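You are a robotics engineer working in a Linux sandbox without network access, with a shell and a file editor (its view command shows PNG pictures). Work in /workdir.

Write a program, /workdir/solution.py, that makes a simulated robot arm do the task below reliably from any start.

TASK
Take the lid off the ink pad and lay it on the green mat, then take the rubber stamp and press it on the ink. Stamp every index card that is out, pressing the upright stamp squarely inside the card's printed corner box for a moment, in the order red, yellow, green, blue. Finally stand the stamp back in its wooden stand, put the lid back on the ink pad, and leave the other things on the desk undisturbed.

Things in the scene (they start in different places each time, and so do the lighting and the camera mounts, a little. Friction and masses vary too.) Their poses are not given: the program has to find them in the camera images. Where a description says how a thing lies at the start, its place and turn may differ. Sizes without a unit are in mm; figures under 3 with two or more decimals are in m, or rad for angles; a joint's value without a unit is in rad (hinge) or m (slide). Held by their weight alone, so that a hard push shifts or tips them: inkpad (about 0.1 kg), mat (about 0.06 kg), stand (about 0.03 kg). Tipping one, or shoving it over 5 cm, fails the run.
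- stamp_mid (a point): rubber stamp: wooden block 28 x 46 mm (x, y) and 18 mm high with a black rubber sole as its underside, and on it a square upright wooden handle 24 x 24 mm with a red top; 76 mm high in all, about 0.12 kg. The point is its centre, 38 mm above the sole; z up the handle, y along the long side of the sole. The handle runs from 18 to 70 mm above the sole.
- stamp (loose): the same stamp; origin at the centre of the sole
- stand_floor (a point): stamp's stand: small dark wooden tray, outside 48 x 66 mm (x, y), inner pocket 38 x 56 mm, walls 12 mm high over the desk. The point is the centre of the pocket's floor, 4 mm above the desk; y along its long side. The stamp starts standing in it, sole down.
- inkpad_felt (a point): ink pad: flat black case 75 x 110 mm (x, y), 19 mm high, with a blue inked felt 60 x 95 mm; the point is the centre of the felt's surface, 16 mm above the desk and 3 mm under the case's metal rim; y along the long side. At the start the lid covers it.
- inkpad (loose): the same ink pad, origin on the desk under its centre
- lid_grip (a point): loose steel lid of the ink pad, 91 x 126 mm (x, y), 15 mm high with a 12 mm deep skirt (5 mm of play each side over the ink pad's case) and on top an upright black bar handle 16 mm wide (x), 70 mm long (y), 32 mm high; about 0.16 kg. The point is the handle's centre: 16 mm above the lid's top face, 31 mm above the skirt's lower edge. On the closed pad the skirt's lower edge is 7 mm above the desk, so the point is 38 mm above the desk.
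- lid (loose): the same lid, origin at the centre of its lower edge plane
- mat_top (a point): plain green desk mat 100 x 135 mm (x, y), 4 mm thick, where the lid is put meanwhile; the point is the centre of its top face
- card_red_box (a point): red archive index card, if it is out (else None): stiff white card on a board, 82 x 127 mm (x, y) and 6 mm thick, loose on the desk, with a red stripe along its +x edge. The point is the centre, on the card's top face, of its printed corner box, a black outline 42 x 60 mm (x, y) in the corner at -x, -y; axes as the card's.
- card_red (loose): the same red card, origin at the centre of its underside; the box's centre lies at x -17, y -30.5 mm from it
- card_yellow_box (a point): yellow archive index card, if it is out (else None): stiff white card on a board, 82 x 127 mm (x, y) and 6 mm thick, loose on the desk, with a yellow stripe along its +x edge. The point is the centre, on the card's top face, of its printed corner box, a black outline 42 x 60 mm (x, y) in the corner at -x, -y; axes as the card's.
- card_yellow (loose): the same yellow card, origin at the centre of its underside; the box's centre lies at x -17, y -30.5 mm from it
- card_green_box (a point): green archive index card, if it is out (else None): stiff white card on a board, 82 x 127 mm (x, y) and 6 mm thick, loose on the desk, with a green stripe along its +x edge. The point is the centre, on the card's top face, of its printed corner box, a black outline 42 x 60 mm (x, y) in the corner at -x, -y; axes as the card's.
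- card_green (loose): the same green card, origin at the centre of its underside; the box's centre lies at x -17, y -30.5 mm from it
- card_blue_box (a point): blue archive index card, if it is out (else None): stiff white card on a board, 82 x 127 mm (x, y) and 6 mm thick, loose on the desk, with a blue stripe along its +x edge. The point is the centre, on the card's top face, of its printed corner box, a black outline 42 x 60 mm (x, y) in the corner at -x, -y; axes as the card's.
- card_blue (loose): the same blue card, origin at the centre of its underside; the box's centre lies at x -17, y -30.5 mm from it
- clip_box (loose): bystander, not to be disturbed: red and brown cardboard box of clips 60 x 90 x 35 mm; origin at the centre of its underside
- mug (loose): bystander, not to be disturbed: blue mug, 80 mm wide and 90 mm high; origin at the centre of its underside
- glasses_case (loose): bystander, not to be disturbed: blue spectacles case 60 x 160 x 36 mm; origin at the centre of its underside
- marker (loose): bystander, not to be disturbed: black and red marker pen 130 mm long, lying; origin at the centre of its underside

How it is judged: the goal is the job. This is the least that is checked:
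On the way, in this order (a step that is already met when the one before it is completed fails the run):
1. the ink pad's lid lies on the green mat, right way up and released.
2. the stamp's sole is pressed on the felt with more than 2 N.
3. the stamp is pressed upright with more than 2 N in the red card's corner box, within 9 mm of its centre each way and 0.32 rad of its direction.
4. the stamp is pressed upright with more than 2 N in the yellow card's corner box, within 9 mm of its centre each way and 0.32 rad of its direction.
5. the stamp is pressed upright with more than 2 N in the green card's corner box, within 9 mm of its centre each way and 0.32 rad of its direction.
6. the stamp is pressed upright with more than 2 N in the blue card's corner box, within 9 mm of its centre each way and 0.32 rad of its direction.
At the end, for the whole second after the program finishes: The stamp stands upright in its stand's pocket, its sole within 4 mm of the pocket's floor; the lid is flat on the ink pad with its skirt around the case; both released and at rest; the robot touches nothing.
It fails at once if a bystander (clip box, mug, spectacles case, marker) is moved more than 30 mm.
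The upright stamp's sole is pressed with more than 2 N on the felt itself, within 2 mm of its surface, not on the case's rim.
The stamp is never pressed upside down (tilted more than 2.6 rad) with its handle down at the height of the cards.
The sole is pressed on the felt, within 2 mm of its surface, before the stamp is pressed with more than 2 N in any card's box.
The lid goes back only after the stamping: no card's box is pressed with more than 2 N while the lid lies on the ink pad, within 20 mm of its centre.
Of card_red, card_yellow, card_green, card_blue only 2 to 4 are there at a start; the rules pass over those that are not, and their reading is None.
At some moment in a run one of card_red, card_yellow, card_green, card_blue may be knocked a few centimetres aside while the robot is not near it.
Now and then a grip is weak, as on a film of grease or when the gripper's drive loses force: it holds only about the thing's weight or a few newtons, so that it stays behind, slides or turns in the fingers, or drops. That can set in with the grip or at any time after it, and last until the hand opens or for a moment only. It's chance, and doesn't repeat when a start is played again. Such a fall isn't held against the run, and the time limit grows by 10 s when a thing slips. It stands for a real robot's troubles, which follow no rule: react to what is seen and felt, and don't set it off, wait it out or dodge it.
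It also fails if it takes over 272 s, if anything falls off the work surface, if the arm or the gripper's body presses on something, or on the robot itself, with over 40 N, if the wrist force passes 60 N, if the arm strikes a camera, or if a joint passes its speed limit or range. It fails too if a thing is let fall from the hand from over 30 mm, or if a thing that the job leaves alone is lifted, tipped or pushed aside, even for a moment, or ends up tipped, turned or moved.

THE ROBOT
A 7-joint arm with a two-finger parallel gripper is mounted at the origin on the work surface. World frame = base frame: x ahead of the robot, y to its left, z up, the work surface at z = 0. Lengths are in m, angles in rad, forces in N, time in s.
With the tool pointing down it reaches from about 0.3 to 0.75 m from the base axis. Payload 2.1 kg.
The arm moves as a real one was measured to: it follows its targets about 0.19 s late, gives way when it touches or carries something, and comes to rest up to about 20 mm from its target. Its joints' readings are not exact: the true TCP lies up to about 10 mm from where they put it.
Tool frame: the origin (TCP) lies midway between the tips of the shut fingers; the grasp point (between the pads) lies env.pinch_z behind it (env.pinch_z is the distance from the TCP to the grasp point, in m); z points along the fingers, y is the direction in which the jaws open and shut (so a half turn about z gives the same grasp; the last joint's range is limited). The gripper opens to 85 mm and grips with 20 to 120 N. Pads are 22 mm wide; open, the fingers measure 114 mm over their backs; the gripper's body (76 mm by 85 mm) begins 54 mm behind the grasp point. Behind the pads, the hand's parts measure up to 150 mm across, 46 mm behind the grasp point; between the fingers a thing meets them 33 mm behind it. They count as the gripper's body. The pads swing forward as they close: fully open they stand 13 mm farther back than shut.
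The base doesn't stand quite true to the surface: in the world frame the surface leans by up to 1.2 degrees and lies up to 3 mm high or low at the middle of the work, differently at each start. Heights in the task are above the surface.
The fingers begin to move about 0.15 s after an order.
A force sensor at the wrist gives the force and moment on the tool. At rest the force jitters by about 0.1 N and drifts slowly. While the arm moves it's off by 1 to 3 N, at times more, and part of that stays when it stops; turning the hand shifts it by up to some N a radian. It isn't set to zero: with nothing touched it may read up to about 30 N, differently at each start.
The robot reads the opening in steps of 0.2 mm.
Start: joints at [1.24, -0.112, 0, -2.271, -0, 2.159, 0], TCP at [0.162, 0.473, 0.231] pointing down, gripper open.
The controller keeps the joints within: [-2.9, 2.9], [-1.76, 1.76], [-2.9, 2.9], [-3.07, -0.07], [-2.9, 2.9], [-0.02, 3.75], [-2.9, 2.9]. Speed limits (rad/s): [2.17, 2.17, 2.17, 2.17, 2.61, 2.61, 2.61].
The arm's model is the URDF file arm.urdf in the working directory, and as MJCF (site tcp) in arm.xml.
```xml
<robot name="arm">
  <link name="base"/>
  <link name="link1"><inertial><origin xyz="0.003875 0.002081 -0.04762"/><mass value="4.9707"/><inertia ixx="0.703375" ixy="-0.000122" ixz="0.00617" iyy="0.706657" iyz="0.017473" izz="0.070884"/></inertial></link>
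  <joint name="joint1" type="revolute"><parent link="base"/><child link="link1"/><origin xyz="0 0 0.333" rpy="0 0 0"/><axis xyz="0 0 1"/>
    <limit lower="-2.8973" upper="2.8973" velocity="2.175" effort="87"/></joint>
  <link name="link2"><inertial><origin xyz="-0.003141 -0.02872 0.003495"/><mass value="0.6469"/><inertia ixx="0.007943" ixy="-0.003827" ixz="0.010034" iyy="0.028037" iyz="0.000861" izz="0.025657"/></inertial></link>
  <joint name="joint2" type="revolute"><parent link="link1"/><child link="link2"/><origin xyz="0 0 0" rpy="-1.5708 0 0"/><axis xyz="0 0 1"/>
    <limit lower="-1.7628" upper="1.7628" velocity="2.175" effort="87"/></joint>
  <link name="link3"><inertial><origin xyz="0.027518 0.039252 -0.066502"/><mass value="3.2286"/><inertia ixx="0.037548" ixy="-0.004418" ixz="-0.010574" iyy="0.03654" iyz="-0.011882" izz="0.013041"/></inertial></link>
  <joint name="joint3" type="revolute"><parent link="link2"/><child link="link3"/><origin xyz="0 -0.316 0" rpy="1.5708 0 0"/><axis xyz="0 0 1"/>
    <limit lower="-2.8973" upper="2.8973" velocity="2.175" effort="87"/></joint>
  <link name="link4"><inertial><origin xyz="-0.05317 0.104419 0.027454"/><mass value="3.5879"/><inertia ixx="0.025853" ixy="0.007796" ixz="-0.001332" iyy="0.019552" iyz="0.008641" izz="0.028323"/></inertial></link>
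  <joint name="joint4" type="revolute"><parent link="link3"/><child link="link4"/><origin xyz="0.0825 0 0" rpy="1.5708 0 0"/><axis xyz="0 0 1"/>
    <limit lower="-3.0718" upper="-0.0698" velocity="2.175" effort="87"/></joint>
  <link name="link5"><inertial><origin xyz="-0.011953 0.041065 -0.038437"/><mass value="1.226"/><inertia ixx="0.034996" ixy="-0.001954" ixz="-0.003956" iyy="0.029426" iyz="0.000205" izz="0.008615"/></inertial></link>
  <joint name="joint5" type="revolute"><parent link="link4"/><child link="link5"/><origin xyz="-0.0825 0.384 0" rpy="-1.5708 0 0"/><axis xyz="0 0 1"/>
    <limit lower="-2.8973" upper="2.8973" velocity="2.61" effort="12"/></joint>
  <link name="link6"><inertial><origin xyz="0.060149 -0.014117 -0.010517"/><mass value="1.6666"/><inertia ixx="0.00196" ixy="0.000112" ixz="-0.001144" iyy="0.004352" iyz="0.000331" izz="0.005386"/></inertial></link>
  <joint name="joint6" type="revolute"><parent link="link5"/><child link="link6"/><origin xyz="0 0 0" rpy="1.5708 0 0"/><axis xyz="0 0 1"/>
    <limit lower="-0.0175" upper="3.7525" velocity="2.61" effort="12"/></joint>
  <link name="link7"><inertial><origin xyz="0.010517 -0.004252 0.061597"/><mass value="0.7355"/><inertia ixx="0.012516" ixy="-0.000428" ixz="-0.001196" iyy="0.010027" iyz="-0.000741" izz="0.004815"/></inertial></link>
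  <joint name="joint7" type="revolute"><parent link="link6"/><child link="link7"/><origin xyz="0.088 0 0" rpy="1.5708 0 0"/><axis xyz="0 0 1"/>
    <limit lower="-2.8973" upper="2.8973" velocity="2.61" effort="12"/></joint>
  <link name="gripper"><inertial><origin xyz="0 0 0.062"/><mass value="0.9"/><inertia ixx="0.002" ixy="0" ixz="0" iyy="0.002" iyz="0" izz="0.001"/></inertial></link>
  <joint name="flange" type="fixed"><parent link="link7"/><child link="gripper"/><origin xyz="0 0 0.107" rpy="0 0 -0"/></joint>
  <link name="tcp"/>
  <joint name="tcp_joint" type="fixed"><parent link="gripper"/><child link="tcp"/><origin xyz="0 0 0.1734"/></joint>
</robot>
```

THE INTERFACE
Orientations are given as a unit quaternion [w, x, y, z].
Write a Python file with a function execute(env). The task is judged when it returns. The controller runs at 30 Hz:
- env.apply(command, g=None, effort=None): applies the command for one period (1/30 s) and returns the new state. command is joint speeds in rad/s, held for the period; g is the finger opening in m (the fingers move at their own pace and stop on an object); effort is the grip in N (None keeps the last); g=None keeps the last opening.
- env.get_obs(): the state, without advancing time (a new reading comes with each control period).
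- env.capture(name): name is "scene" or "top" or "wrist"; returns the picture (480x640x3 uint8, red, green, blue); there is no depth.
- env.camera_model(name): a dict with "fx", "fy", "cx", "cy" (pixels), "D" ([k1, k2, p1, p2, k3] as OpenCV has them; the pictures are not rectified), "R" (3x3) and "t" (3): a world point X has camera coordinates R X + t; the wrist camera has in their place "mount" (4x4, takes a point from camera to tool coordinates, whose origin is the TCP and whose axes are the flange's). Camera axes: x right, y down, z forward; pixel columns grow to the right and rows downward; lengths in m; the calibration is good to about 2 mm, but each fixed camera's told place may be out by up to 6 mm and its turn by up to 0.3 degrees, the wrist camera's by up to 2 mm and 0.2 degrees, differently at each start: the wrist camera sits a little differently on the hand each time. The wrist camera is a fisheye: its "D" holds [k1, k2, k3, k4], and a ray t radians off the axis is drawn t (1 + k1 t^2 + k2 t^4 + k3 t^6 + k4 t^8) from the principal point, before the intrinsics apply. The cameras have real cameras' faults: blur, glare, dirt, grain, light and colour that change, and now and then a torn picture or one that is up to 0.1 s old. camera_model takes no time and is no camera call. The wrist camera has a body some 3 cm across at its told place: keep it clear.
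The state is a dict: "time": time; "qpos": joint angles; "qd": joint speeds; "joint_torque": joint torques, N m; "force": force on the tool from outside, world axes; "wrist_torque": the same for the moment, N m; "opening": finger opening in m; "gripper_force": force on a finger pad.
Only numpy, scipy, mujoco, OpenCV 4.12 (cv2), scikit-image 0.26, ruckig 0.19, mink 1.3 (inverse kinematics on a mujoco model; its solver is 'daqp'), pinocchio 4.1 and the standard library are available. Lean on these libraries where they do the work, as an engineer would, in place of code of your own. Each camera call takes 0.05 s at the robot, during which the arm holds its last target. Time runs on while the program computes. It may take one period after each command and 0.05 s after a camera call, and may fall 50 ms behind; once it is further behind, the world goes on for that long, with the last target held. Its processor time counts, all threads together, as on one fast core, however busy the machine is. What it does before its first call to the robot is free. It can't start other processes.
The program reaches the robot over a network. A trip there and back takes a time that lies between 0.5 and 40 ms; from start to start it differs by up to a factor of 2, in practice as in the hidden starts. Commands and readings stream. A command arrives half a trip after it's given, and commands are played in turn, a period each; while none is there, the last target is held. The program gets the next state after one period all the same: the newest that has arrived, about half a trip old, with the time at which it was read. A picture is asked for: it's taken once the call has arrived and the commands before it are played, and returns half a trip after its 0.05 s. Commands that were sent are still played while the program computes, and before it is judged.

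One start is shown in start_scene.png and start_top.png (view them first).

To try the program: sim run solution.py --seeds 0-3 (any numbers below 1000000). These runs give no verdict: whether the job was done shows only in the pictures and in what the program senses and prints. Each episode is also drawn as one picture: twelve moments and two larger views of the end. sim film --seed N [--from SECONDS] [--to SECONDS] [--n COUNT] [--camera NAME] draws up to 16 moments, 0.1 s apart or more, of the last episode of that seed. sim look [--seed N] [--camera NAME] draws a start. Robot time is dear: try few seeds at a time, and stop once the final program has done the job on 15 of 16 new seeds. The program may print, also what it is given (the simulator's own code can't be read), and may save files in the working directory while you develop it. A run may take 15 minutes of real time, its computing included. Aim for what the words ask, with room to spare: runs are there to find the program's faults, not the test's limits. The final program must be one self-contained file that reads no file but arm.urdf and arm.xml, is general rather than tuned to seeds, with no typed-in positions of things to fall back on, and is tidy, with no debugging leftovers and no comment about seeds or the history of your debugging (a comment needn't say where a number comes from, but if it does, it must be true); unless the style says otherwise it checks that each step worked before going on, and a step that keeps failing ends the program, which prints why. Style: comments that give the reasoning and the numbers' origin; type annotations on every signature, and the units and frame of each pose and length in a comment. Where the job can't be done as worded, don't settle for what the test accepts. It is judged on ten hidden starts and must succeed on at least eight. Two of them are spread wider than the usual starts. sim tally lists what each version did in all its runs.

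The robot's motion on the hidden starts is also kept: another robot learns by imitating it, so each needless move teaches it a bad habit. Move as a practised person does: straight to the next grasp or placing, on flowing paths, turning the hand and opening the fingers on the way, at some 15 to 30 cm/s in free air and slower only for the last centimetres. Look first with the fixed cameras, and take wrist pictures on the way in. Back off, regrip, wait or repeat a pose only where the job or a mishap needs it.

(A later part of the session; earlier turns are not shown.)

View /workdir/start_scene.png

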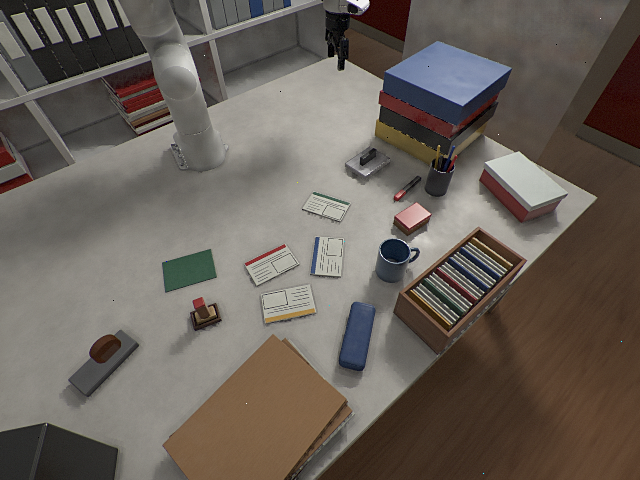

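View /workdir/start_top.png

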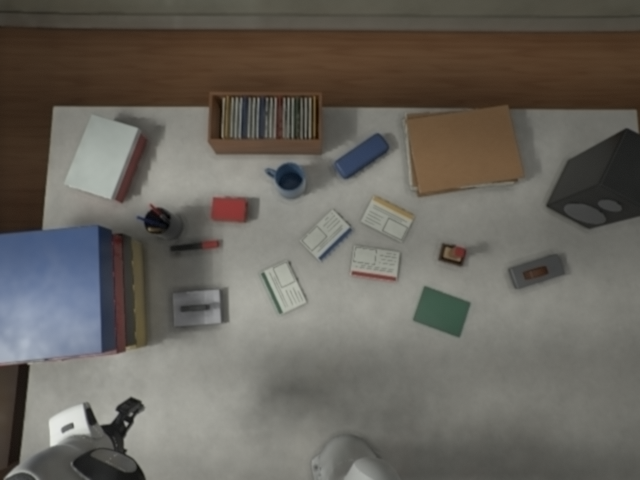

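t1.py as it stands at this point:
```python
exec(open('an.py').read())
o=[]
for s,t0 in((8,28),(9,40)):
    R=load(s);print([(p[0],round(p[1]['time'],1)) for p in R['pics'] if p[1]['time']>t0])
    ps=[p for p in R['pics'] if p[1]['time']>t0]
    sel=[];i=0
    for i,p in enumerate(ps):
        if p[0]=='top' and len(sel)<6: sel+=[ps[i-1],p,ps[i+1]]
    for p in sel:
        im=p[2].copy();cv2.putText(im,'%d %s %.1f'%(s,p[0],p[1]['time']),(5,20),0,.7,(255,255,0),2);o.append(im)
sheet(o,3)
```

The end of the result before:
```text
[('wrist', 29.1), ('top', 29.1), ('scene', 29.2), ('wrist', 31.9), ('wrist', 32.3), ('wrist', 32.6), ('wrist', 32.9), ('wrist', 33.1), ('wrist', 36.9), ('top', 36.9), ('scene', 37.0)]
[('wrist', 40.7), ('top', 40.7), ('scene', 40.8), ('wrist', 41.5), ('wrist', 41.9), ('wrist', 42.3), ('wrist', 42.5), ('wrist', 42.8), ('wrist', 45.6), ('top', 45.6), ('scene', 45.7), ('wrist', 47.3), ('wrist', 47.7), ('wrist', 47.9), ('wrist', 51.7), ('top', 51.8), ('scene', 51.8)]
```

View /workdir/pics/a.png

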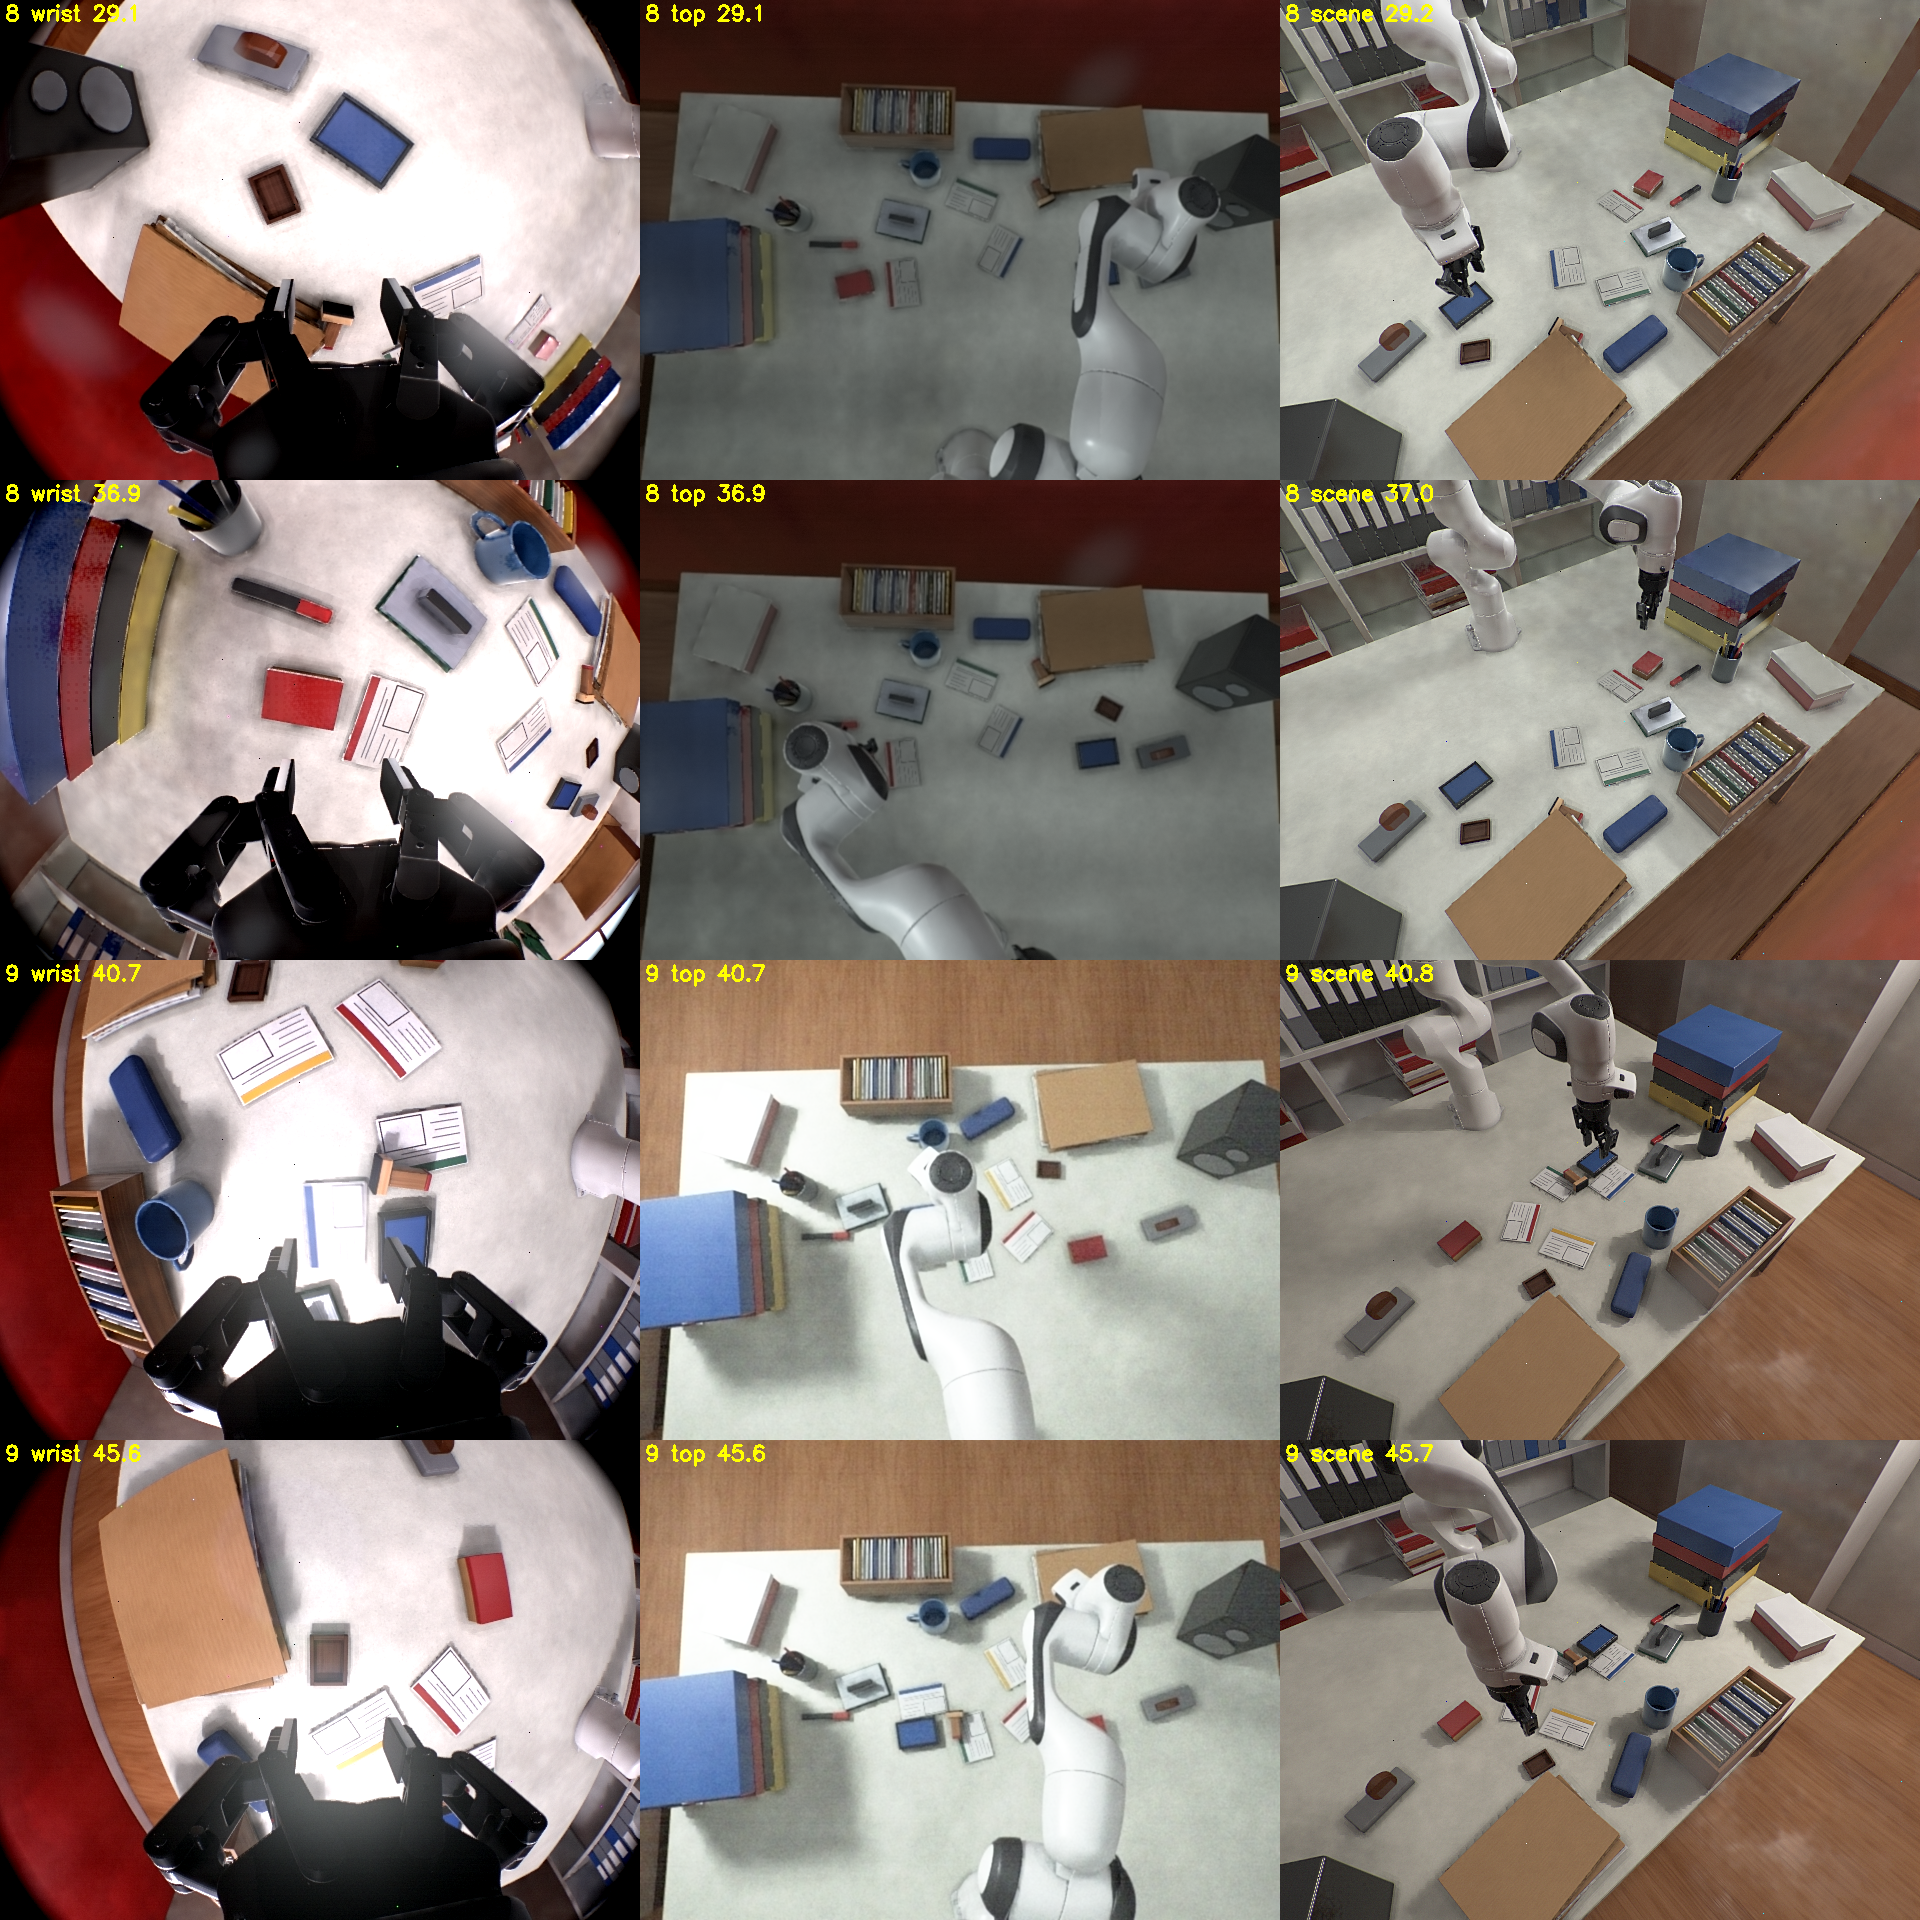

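```bash
cd /workdir && export OMP_NUM_THREADS=1 && cat > t1.py <<'E'
exec(open('an.py').read())
R=load(9);o=[]
for t in(47.3,47.7,47.9): o.append(tile(R,at(R,t),(120,100,520,400),1.5))
ps=[p for p in R['pics'] if p[1]['time']>51]
o.append(cv2.resize(ps[0][2][100:400,120:520],None,fx=1.5,fy=1.5))
o.append(cv2.resize(ps[1][2][220:340,240:400],(600,450),interpolation=cv2.INTER_CUBIC))
o.append(cv2.resize(ps[2][2][160:280,220:380],(600,450),interpolation=cv2.INTER_CUBIC))
sheet(o,3)
for n in('top','scene'):
    m=R['cams'][n];print(n,-np.array(m['R']).T@m['t'],m['fx'])
print(R['cams']['wrist'])
E
python t1.py; grep -E '^ +4[5-9]\.' runs/9.txt;  grep -E '^ +(6[0-9]|7[0-3])\.' runs/5.txt
```

View /workdir/pics/a.png

```text
top [0.44 0.07 1.22] 438.34666666666664
scene [ 1.06 -0.32  0.83] 366.35
{'fx': 265.145, 'fy': 265.475, 'cx': 315.96, 'cy': 238.75, 'D': array([-0.02, -0.  , -0.  ,  0.  ]), 'mount': array([[ 0.  ,  0.96,  0.3 , -0.08],
       [-1.  ,  0.  , -0.  ,  0.02],
       [-0.  , -0.3 ,  0.96, -0.14],
       [ 0.  ,  0.  ,  0.  ,  1.  ]])}
    45.75 search stamp 0.5795262654622396 [0.0, 0.0, 0.87] [487.5  79.5  16.8] [-994.7 -102.2  -10.3]
    45.75 plan -1.1344640137963142 -1.0 2.0 [ 445.8   75.2   11.3  103.5 -446.6   -2.7] [  319.8   213.2    45.4 -1452.2  1132.6   -31.5]
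    47.35 look green card 0.69 [-0.8, 1.6, -1.4, -4.9, 1.7, -2.7] chi 0 sp 11.1 v 285
    47.35 look red card 0.70 [-1.3, 0.9, -2.0, -3.3, -0.3, 5.0] chi 1 sp 2.6 v 285
    47.35 look yellow card 0.75 [1.7, -1.5, 0.0, -3.2, -0.5, -5.2] chi 3 sp 2.2 v 285
    47.73 look green card 0.36 [-0.8, 3.2, 0.1, -3.3, 4.0, -16.5] chi 1 sp 9.5 v 300
    47.73 look blue card 0.00 [0.2, 0.1, 0.3, 0.2, 0.2, -1.2] chi 0 sp 5.7 v 300
    47.73 look red card 0.69 [-1.1, 0.7, -1.4, -6.2, -0.3, 2.8] chi 1 sp 8.2 v 300
    47.73 look stamp 0.62 [9.5, -9.6, 1.0, -6.4, 6.2, -19.4] chi 2 sp 8.7 v 300
    47.98 look green card 0.33 [-0.4, 3.3, -0.2, -1.8, 10.6, -16.3] chi 8 sp 7.3 v 348
    47.98 look blue card 0.08 [-3.9, -5.8, -3.4, -0.9, -2.3, 1.4] chi 1 sp 8.2 v 348
    47.98 look yellow card 0.98 [0.1, -2.0, -2.7, -3.7, 9.1, -6.8] chi 0 sp 8.5 v 348
    47.98 look stamp 0.71 [0.4, 0.1, 1.3, -31.6, 19.3, -29.7] chi 2 sp 3.6 v 348
    49.75 grip stamp -0.0 0.2921567705925554 [-0.1 -2.  -3.4]
    60.19 look stamp 0.55 [0.3, 5.7, 0.6, 18.7, 34.3, 6.5] chi 2 sp 5.2 v 7
    60.74 look red card 0.50 [-4.8, 0.1, -0.6, 0.5, -0.1, 33.0] chi 8 sp 4.8 v 21
    60.74 look blue card 0.00 [-5.4, 2.4, -1.9, 1.0, -2.0, -3.7] chi 2 sp 7.9 v 21
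    60.74 look stamp 0.34 [2.4, -2.3, 0.7, 6.8, 26.4, -1.9] chi 2 sp 3.2 v 21
    61.91 grip stamp 0.023088 60.06918668746948 [-1.1  0.2  1.2]
    62.69 held stamp 0.09 [0.5, -0.1, -0.2, -0.1, -0.1, 0.0] chi 13 sp 0.0 v 0
    62.78 held stamp 0.12 [0.6, -0.1, -0.2, -0.1, -0.2, -0.0] chi 12 sp 0.0 v 0
    62.78 facing [14.9 96. ]
    63.97 held stamp 0.47 [4.4, 0.6, -1.9, 0.1, -12.9, -0.1] chi 23 sp 0.0 v 0
    63.97 look red card 0.75 [2.0, 0.1, -2.3, 3.4, 3.1, 72.9] chi 22 sp 6.6 v 53
    63.97 look yellow card 0.03 [2.2, -7.2, 3.6, 4.7, 1.2, 0.1] chi 27 sp 2.5 v 53
    63.97 look blue card 0.00 [-0.7, 0.7, -1.0, 1.3, -2.0, -2.9] chi 1 sp 2.5 v 53
    63.97 look stand 0.93 [-8.1, -16.3, -1.7, 1.3, -0.2, -48.6] chi 8 sp 6.8 v 53
    64.62 held stamp 0.75 [3.1, 0.4, 1.1, 0.0, 10.7, -0.0] chi 32 sp 0.0 v 0
    64.62 look red card 0.58 [7.2, 1.6, 0.2, 1.7, 4.2, 72.7] chi 16 sp 6.4 v 43
    64.62 look yellow card 0.73 [0.0, -8.1, 1.3, 9.4, -4.5, -14.5] chi 28 sp 2.5 v 43
    64.62 look stand 0.90 [1.5, 0.8, -0.7, -0.1, 0.4, -5.4] chi 0 sp 3.0 v 43
    65.10 held stamp 0.50 [4.2, 0.3, 0.2, -0.0, 9.1, -0.2] chi 29 sp 0.0 v 0
    65.10 look stand 0.70 [7.3, 2.3, -1.3, -0.5, 1.5, 6.3] chi 9 sp 2.7 v 40
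    65.35 held stamp 0.33 [4.6, 0.2, 0.5, 0.0, 15.3, 0.0] chi 36 sp 0.0 v 0
    65.35 look stand 0.67 [4.6, 2.1, -1.1, 0.2, 1.0, 11.0] chi 4 sp 2.7 v 49
    65.61 held stamp 0.25 [4.5, 0.2, -0.0, 0.0, 12.8, 0.0] chi 28 sp 0.0 v 0
    65.61 look stand 0.62 [3.4, 1.8, -1.3, 0.4, 1.0, 9.0] chi 4 sp 2.3 v 4
    66.08 touch 6.708965275620528 [ 0.5  0.9 13.3]
    67.62 held stamp 0.43 [2.1, 0.4, -0.2, 0.1, -2.5, 0.1] chi 29 sp 0.0 v 0
    67.62 look red card 0.64 [1.9, 0.9, -0.2, 4.0, 14.5, 28.6] chi 9 sp 2.9 v 65
    67.62 look yellow card 0.96 [-0.9, -1.7, 0.7, -1.3, 0.8, 3.3] chi 2 sp 2.3 v 65
    67.62 look blue card 0.04 [0.4, -0.6, 0.8, 2.8, -3.7, -5.2] chi 0 sp 2.2 v 65
    67.62 look stand 0.39 [0.2, 11.3, 0.4, -0.4, -0.1, 39.0] chi 3 sp 6.7 v 65
    67.71 held stamp 0.43 [2.2, 0.5, -0.3, 0.1, -2.7, 0.1] chi 28 sp 0.0 v 0
    67.71 look red card 0.67 [1.5, 0.8, -0.1, 3.4, 13.8, 26.9] chi 9 sp 2.3 v 33
    67.71 look yellow card 1.00 [-0.2, -1.2, 0.9, -1.5, 0.6, 3.3] chi 1 sp 2.2 v 33
    67.71 look blue card 0.05 [0.6, -0.5, 0.6, 2.5, -3.5, -4.5] chi 0 sp 2.2 v 33
    67.71 look stand 0.48 [-0.4, 1.5, 0.5, -0.3, -0.1, 5.4] chi 0 sp 3.1 v 33
    67.79 held stamp 0.43 [2.2, 0.6, -0.1, 0.1, -2.7, 0.1] chi 26 sp 0.0 v 0
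    67.79 look stand 0.60 [-0.3, 0.7, 0.5, -0.3, -0.0, -2.6] chi 0 sp 2.6 v 4
    68.22 held stamp 0.46 [2.2, 0.4, -0.2, 0.1, -1.9, 0.1] chi 27 sp 0.0 v 0
    68.22 look stand 0.57 [1.5, 0.3, 0.2, -0.1, 0.3, 1.5] chi 0 sp 3.9 v 114
    68.63 held stamp 0.48 [2.1, 0.6, -0.3, 0.1, -1.7, 0.1] chi 34 sp 0.0 v 0
    68.63 look stand 0.67 [7.5, -0.1, 0.7, 0.4, 0.5, 7.6] chi 4 sp 3.6 v 111
    68.88 held stamp 0.33 [3.9, 0.3, 0.4, 0.1, 16.1, 0.0] chi 33 sp 0.0 v 0
    68.88 look stand 0.93 [5.9, 0.3, -1.2, 0.0, 1.4, 5.1] chi 7 sp 2.4 v 1
    69.13 held stamp 0.42 [3.9, 0.2, 0.3, 0.1, 16.3, 0.0] chi 30 sp 0.0 v 0
    69.13 look stand 0.93 [3.9, 0.2, -0.3, 0.2, 1.1, 3.4] chi 3 sp 2.4 v 27
    69.57 touch 6.785052511778385 [-0.4  0.9 14.2]
    71.06 search stamp 0.4571280261919649 [0.5, 0.26, 0.49] [563.7 200.5   4.2] [   5.    -6.2 1000. ]
    73.63 search stamp 0.5499877822325097 [0.09, 0.7] [515.8 226.3  25.6] [ 893.2 -407.8 -189.3]
    73.63 plan -0.9599310885968813 1.0 2.0 [ 548.4  211.8   11.1 2732.  -801.1  -32. ] [ 382.3  178.6   37.9 2442.1  938.1  -15.9]
```

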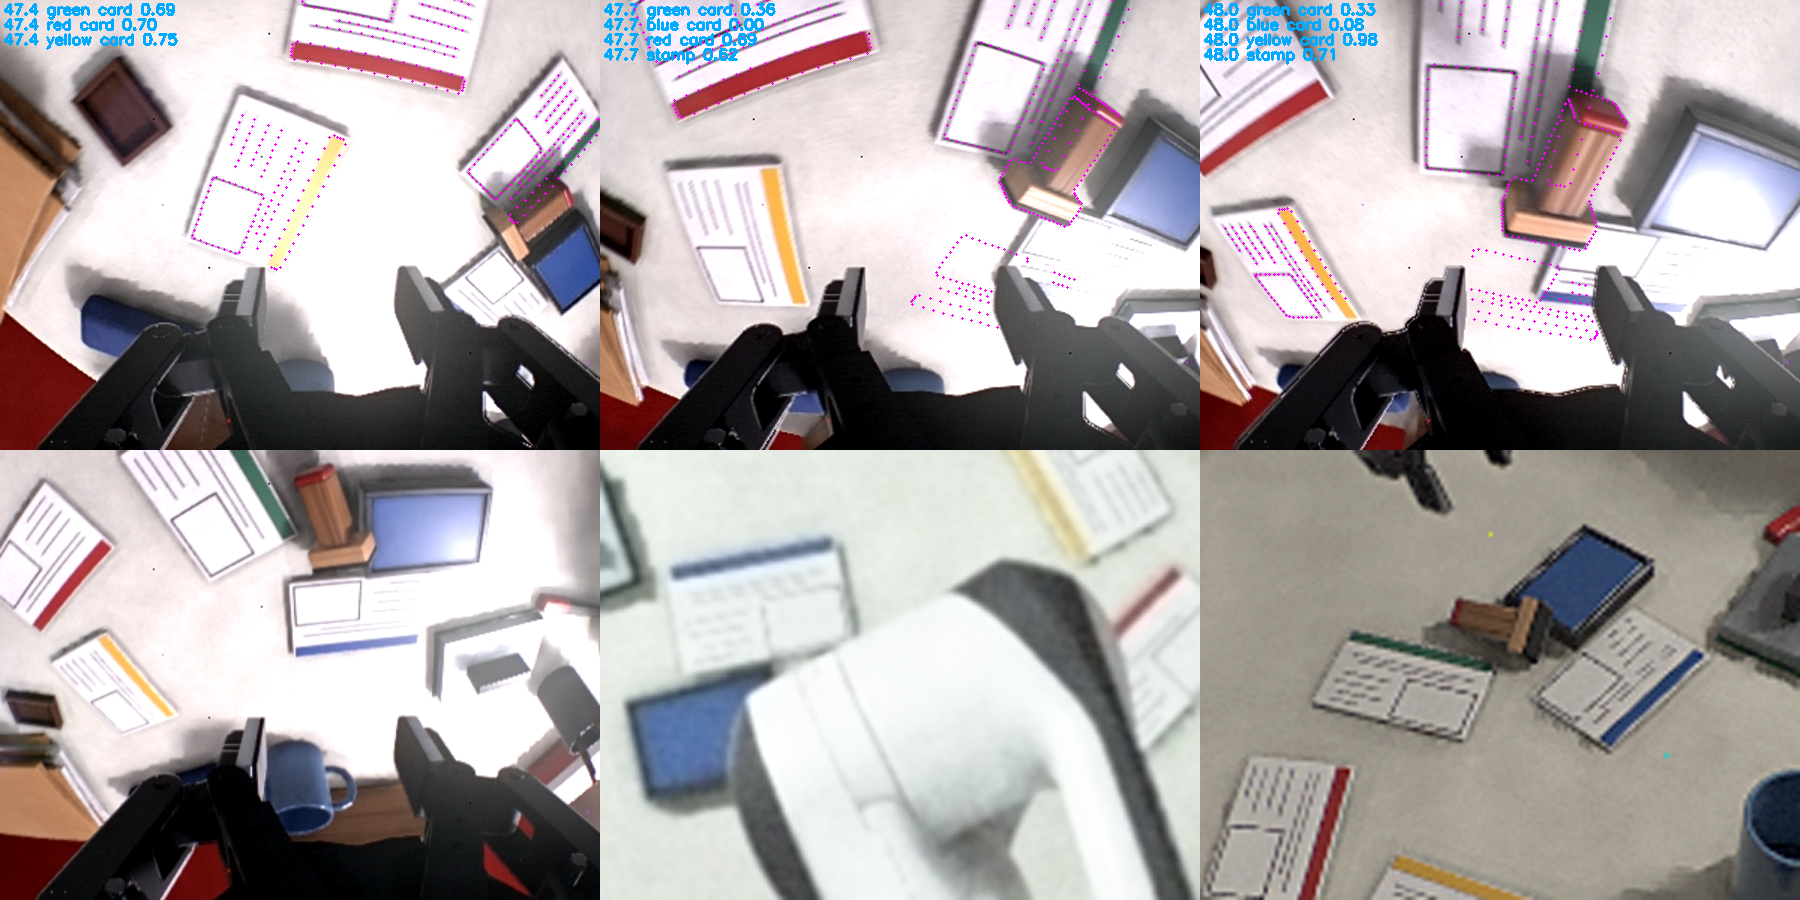

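```bash
cd /workdir && export OMP_NUM_THREADS=1 && cat > t1.py <<'E'
exec(open('an.py').read())
R=load(9);K=Kinematics()
for o in R['tr']:
    if 45.5<o['time']<50.2 and int(o['time']*30)%4==0: print('%.2f'%o['time'],(o['aim']*1e3).round(),(coordinates(K.forward(o['qpos']),o['aim'][3])*1e3).round(),o['qd'].round(1),o['force'].round(),round(o['opening']*1e3))
E
python t1.py
```

```text
46.67 [ 649. -193.  191. 1446.  -30.   -3.] [ 663. -206.  199. 1491.    4.   -6.] [-0.  -0.1  0.  -0.2  0.4  0.3  0.4] [-3. -4. -6.] 52
46.80 [ 631. -172.  184. 1336.  -71.   -5.] [ 650. -190.  189. 1419.  -39.   -1.] [ 0.  -0.4  0.  -0.9  0.2  0.3  0.4] [-2. -3. -5.] 52
46.83 [ 626. -165.  182. 1302.  -82.   -6.] [ 645. -185.  185. 1400.  -47.    4.] [ 0.  -0.4  0.  -0.9  0.2  0.4  0.6] [-3. -2. -6.] 52
47.07 [ 588. -114.  163. 1053. -155.  -10.] [ 615. -140.  167. 1172. -120.   -5.] [ 0.2 -0.6  0.  -1.2  0.4  0.7  0.9] [-3. -3. -6.] 52
47.20 [ 567.  -85.  148.  912. -197.  -13.] [ 593. -110.  155. 1028. -161.   -8.] [ 0.3 -0.6  0.  -1.3  0.5  1.   0.9] [-3. -2. -5.] 52
47.23 [ 561.  -77.  144.  877. -207.  -13.] [ 587. -102.  152.  992. -172.   -9.] [ 0.3 -0.6  0.  -1.3  0.5  1.   0.9] [-2. -3. -3.] 52
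47.48 [ 522.  -22.  117.  616. -286.  -18.] [ 544.  -47.  120.  728. -247.  -15.] [ 0.5 -0.4 -0.  -1.   0.6  1.1  0.8] [-2. -3. -5.] 52
47.62 [ 501.    6.  102.  480. -327.  -21.] [ 525.  -19.  108.  583. -291.  -18.] [ 0.7 -0.3  0.  -0.9  0.8  1.2  0.8] [-4. -3. -3.] 52
47.87 [ 465.   54.   73.  247. -398.  -25.] [ 482.   36.   78.  377. -358.  -43.] [ 1.1  0.1 -0.  -0.3  1.4  1.1 -0.3] [-6. -5. -5.] 52
48.02 [ 452.   68.   55.  169. -415.  -28.] [ 497.   77.   86.  424. -431. -110.] [ 0.8  0.5 -0.   0.9  2.1  0.6 -1.6] [-5.  1. -3.] 52
48.15 [ 450.   71.   39.  149. -421.  -34.] [ 533.   95.   96.  442. -483. -137.] [ 0.9  0.5 -1.   1.1  1.8 -0.3 -1.7] [-2.  3. -4.] 52
48.28 [ 452.   66.   30.  139. -424.  -45.] [ 561.   60.   98.  360. -514. -153.] [ 0.4  0.5 -1.2  0.7  2.3 -0.1 -2. ] [-1. -1.  0.] 52
48.42 [ 453.   61.   22.  122. -426.  -55.] [ 541.   10.   68.  298. -477. -147.] [ 0.3  0.4 -0.6 -0.1  2.4 -0.3 -2.5] [-4. -8. -8.] 52
48.55 [ 453.   61.   15.  119. -427.  -57.] [ 502.   16.   36.  321. -427. -153.] [ 0.4  0.2  0.   0.   2.4 -0.1 -2.2] [-5. -6. -6.] 52
48.68 [ 453.   61.   14.  119. -427.  -57.] [ 483.   47.   27.  285. -437. -123.] [ 0.4  0.  -0.3 -0.   2.4  0.  -1.2] [-1. -2. -3.] 52
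48.82 [ 453.   61.   14.  119. -427.  -57.] [ 469.   55.   23.  184. -441.  -84.] [-0.1 -0.   0.   0.   0.8 -0.  -0.6] [-2. -3.  4.] 52
48.95 [ 453.   61.   14.  119. -427.  -57.] [ 466.   56.   22.  138. -445.  -65.] [-0.  -0.  -0.  -0.   0.5  0.  -0.3] [-2. -6.  8.] 52
49.08 [ 453.   61.   14.  119. -427.  -57.] [ 464.   59.   22.  118. -446.  -54.] [ 0.  -0.   0.   0.   0.2  0.   0. ] [-2. -7.  9.] 52
49.22 [ 453.   61.   14.  119. -427.  -57.] [ 464.   62.   23.  111. -450.  -47.] [ 0. -0.  0. -0. -0. -0.  0.] [-6. -4. 10.] 36
49.35 [ 453.   61.   14.  119. -427.  -57.] [ 463.   63.   23.  113. -448.  -47.] [ 0.  0.  0. -0.  0.  0. -0.] [-3. -3.  0.] 16
49.48 [ 453.   61.   14.  119. -427.  -57.] [ 454.   59.   14.  117. -426.  -56.] [ 0.   0.2  0.  -0.   0.  -0.   0. ] [-5. -2. -6.] 0
49.62 [ 453.   61.   14.  119. -427.  -57.] [ 453.   59.   10.  120. -422.  -59.] [ 0. -0.  0.  0. -0.  0.  0.] [-4. -4. -2.] 0
49.75 [ 453.   61.   14.  119. -427.  -57.] [ 453.   59.   10.  120. -422.  -59.] [-0.  0.  0.  0. -0. -0. -0.] [-5. -3. -4.] 0
49.88 [ 453.   61.   15.  119. -427.  -57.] [ 453.   59.   10.  120. -422.  -59.] [-0. -0.  0.  0.  0.  0. -0.] [-5. -3. -4.] 0
50.02 [ 453.   61.   24.  119. -427.  -57.] [ 454.   60.   12.  121. -426.  -57.] [-0.  -0.1  0.   0.   0.   0.1 -0. ] [-4. -3. -5.] 16
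50.15 [ 453.   61.   44.  119. -427.  -57.] [ 454.   60.   23.  122. -422.  -61.] [-0.  -0.3  0.   0.   0.   0.4 -0.1] [-3. -3. -6.] 36
```

```bash
cd /workdir && export OMP_NUM_THREADS=1 && grep -n "class Fit" -A22 src/b_vision.py && cat > t2.py <<'E'
exec(open('an.py').read())
K=Kinematics()
def fv(R,p):
    m=R['cams'][p[0]];w=np.eye(4);w[:3,:3],w[:3,3]=m['R'],m['t'];return View(np.float32(p[2]),m,np.linalg.inv(w))
def cases():
  for s in (3,7,8,9,0,1,2,6):
    R=load(s);P=R['pics'];first=Survey([fv(R,P[0]),fv(R,P[1])],DESK)
    for i,p in enumerate(P[:-1]):
        if p[0]=='top' and p[1]['time']>3 and P[i+1][0]=='scene':
            vs=[fv(R,p),fv(R,P[i+1])];w=P[i-1]
            if w[0]=='wrist' and p[1]['time']-w[1]['time']<.3:
                e=[e for e in R['ev'] if e['kind']=='look' and e['t']<p[1]['time']][-1]
                M=np.array(R['cams']['wrist']['mount'])
                # joint offsets from the last look
                q=e['raw'][3]['qpos']-0.055*e['raw'][3]['qd'];J=K.jacobian(q);d=difference(e['tool'],K.forward(q));W=np.diag(JOINT_OFFSETS**2)
                off=W@J.T@np.linalg.solve(J@W@J.T+np.diag([.004**2]*3+[.004**2]*3),d)
                vs.insert(0,View(np.float32(w[2]),R['cams']['wrist'],K.forward(w[3]['qpos']+off)@M,[(np.linalg.inv(M),*hand_boxes(w[3]['opening']))]))
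            yield s,p[1]['time'],first,vs,K.forward(p[1]['qpos'])[:2,3]
def crop(v,pose,shape,c=None):
    c=v.project(transform(pose,np.array([0,0,.035])));h=int(.07*v.model['fx']/norm(pose[:3,3]-v.pose[:3,3]));z=120/h
    im=cv2.warpAffine(v.image,np.float32([[z,0,120-z*c[0]],[0,z,120-z*c[1]]]),(240,240),flags=cv2.INTER_CUBIC);im=np.uint8(np.clip(im*min(3,150/im.mean().clip(1)),0,255))
    for p in v.project(transform(pose,outline(shape,pose,v).points)): cv2.circle(im,tuple(int(round(x)) for x in (p-c)*z+120),1,(0,255,0),-1)
    return im
if __name__=='__main__':
  o=[]
  for s,t,first,vs,xy in cases():
    t0=time.process_time();sv=Survey(vs,DESK);f=find_fallen_stamp(sv);print(s,'%.1f'%t,[round(x.support,2) for x in f.each],f.pose[:3,3]*1e3,f.pose[:3,2],xy*1e3,'%.2f'%(time.process_time()-t0))
    row=[crop(v,x.pose,STAMP) for v,x in zip(vs,f.each)]
    o+=[row[0]*0]*(3-len(row))+row
    for v,rel,x in zip(vs,sv.relative,f.each):
        print('    ',cv2.remap(rel,v.project(transform(x.pose,np.array([[[0,0,74],[0,0,55],[0,0,35],[0,15,12]]])*MM)),None,1).round(2).tolist().__repr__()[:0],cv2.remap(rel,v.project(transform(x.pose,np.array([[[0,0,74],[0,0,55],[0,0,35],[0,15,12]]])*MM)),None,1).ravel())
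  sheet(o,6)
E
python t2.py
```

View /workdir/pics/a.png

```text
206:class Fit:
207-    """Where a picture shows a thing."""
208-    pose: Array  # World frame.
209-    support: float  # Share of the expected edges that were found.
210-    information: Array  # Inverse covariance of a nudge (m, rad; world axes), from the edges alone.
211-    evidence: float = 0.0  # How many samples found their edge.
212-    each: Sequence[Fit] = ()  # The single views' fits, if this one merges several.
213-
214-
215-FAINT = 0.05  # An edge weaker than this share of the brightness is lost in the grain.
216-SCATTER = np.random.default_rng(0).normal(size=(1200, 6)).astype(np.float32)
217-
218-
219-def search_nudge(response: Array, jacobian: Array, spread: Array) -> Array:
220-    """The nudge (m, rad), within about two spreads, that lays the most samples on edges."""
221-    reach = response.shape[1] // 2
222-    merit = np.clip(response, 0, None)
223-    merit = (merit / (merit + 2 * FAINT)).astype(np.float32)
224-    rows = np.arange(len(merit)) * merit.shape[1]
225-    centres = np.zeros((1, 6))
226-    # Each round scatters guesses more tightly about the best ones of the last, on sharper edges.
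227-    for share, blur, count in ((1.0, 2.0, 1200), (0.3, 1.2, 600), (0.1, 0.7, 300)):
228-        guesses = centres[np.arange(count) % len(centres)] + SCATTER[:count] * spread * share
3 7.0 [0.47, 0.75, 0.65] [ 663.94 -277.04    3.98] [-0.01  0.02  1.  ] [559.21 -63.12] 1.17
      [0.82 0.08 0.11 1.05 0.42 0.43 0.69 0.4  0.22 0.03 0.03 0.03]
      [0.77 0.41 0.42 0.81 0.45 0.43 0.86 0.57 0.51 0.41 0.33 0.26]
      [0.82 0.41 0.42 0.81 0.4  0.41 0.54 0.43 0.36 0.55 0.39 0.33]
3 19.8 [0.63, 0.79, 0.53] [626.86 -65.01   3.45] [ 0.   -0.02  1.  ] [605.21  65.09] 1.12
      [0.64 0.09 0.11 0.66 0.09 0.11 0.82 0.32 0.3  0.65 0.44 0.27]
      [0.66 0.36 0.36 0.67 0.38 0.36 0.68 0.43 0.4  0.74 0.6  0.5 ]
      [0.74 0.37 0.39 0.73 0.36 0.37 0.53 0.43 0.36 0.55 0.44 0.36]
7 8.1 [0.55, 0.43] [ 480.87 -465.43   28.7 ] [ 0.26 -0.95 -0.19] [473.84 -83.87] 0.87
      [0.38 0.28 0.25 0.49 0.37 0.33 0.52 0.42 0.39 0.47 0.37 0.34]
      [0.4  0.27 0.24 0.41 0.33 0.31 0.41 0.32 0.29 0.51 0.52 0.51]
7 10.9 [0.47, 0.38] [390.32 240.68   4.67] [-0.03 -0.03  1.  ] [168.29 464.47] 0.90
      [0.74 0.42 0.41 0.76 0.4  0.4  0.75 0.38 0.37 0.65 0.37 0.36]
      [0.87 0.46 0.48 0.59 0.52 0.5  0.59 0.54 0.52 0.7  0.6  0.54]
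7 24.8 [0.26, 0.71] [435.62 102.71  16.46] [ 0.93 -0.36 -0.02] [402.73 -22.19] 0.92
      [0.57 0.45 0.42 0.6  0.47 0.4  0.58 0.46 0.38 0.82 0.72 0.63]
      [0.55 0.42 0.44 0.7  0.58 0.54 0.7  0.58 0.53 0.57 0.5  0.46]
7 27.8 [0.48, 0.78] [434.98 101.8   16.04] [ 0.94 -0.34 -0.02] [164.37 466.32] 0.89
      [0.57 0.44 0.41 0.64 0.5  0.42 0.61 0.48 0.4  0.86 0.76 0.68]
      [0.62 0.51 0.53 0.75 0.65 0.6  0.73 0.62 0.57 0.61 0.55 0.5 ]
7 54.3 [0.74, 0.39] [393.45 227.04   4.16] [-0.  0.  1.] [400.12 224.42] 0.90
      [0.65 0.31 0.3  0.63 0.31 0.29 0.61 0.31 0.29 0.47 0.29 0.26]
      [0.89 0.52 0.52 0.59 0.5  0.48 0.57 0.53 0.5  0.69 0.58 0.52]
8 29.1 [0.8, 0.0, 0.0] [432.7  268.43  17.93] [ 0.94  0.33 -0.03] [ 594.09 -310.19] 1.28
      [0.94 0.92 0.92 0.62 0.44 0.45 0.6  0.42 0.42 0.52 0.4  0.35]
      [0.72 0.6  0.6  0.67 0.35 0.35 0.67 0.35 0.35 0.77 0.74 0.73]
      [0.65 0.64 0.63 0.66 0.49 0.45 0.69 0.56 0.52 0.52 0.41 0.32]
8 36.9 [0.71, 0.49, 0.64] [ 683.72 -197.06   14.7 ] [ 0.88  0.47 -0.04] [469.34 283.05] 1.42
      [0.63 0.36 0.37 0.61 0.42 0.32 0.6  0.42 0.32 1.03 0.87 0.68]
      [0.71 0.55 0.52 0.75 0.58 0.49 0.74 0.57 0.47 0.98 0.84 0.73]
      [0.73 0.47 0.49 0.99 0.97 0.98 0.59 0.45 0.37 0.75 0.6  0.46]
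9 16.3 [0.0, 0.61, 0.84] [446.96 -16.64  30.94] [-0.06  0.98 -0.2 ] [ 475.96 -139.21] 1.31
      [0.07 0.07 0.07 0.06 0.06 0.07 0.06 0.05 0.05 0.06 0.05 0.05]
      [0.8  0.71 0.71 0.8  0.66 0.56 0.78 0.63 0.54 0.95 0.81 0.72]
      [0.77 0.57 0.48 0.78 0.6  0.48 0.74 0.57 0.49 0.86 0.72 0.59]
9 40.7 [0.42, 0.0, 0.8] [489.36  74.48  18.04] [-1.   -0.02 -0.02] [558.36  70.1 ] 1.39
      [0.74 0.5  0.42 0.75 0.56 0.44 0.79 0.59 0.48 1.01 0.87 0.72]
      [0.79 0.82 0.81 0.66 0.67 0.68 0.73 0.74 0.77 0.94 0.93 0.97]
      [0.73 0.56 0.45 0.69 0.52 0.4  0.63 0.47 0.37 0.44 0.39 0.38]
9 45.6 [0.0, 0.0, 0.87] [487.47  79.5   16.76] [-0.99 -0.1  -0.01] [ 661.79 -209.11] 1.25
      [0.37 0.3  0.32 0.24 0.26 0.27 0.31 0.33 0.33 0.43 0.48 0.48]
      [0.67 0.7  0.69 0.61 0.46 0.42 0.73 0.58 0.48 0.84 0.78 0.74]
      [0.59 0.43 0.35 0.61 0.46 0.36 0.59 0.45 0.35 0.56 0.48 0.42]
9 51.8 [0.61, 0.0, 0.53] [455.51 129.87  19.39] [-0.88 -0.48 -0.06] [445.43  78.65] 1.31
      [0.39 0.12 0.14 0.51 0.36 0.26 0.51 0.36 0.29 0.5  0.39 0.32]
      [0.89 0.89 0.93 0.94 0.94 0.97 0.97 0.96 1.   1.03 1.   1.05]
      [0.57 0.3  0.31 0.58 0.44 0.37 0.59 0.45 0.36 0.53 0.44 0.38]
6 22.4 [0.61, 0.43] [ 472.92 -470.78   16.05] [ 0.4  -0.92 -0.03] [524.32 -11.21] 0.86
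      [0.38 0.27 0.23 0.49 0.39 0.35 0.48 0.38 0.36 0.51 0.51 0.53]
      [0.37 0.25 0.22 0.4  0.35 0.32 0.38 0.29 0.27 0.65 0.58 0.5 ]
6 38.1 [0.0, 0.73] [ 667.71 -257.06    4.74] [ 0.   -0.04  1.  ] [ 665.23 -268.97] 0.85
      [0.29 0.29 0.31 0.29 0.28 0.3  0.27 0.26 0.28 0.28 0.27 0.29]
      [0.7  0.37 0.36 0.61 0.34 0.31 0.38 0.27 0.19 0.38 0.25 0.2 ]
```

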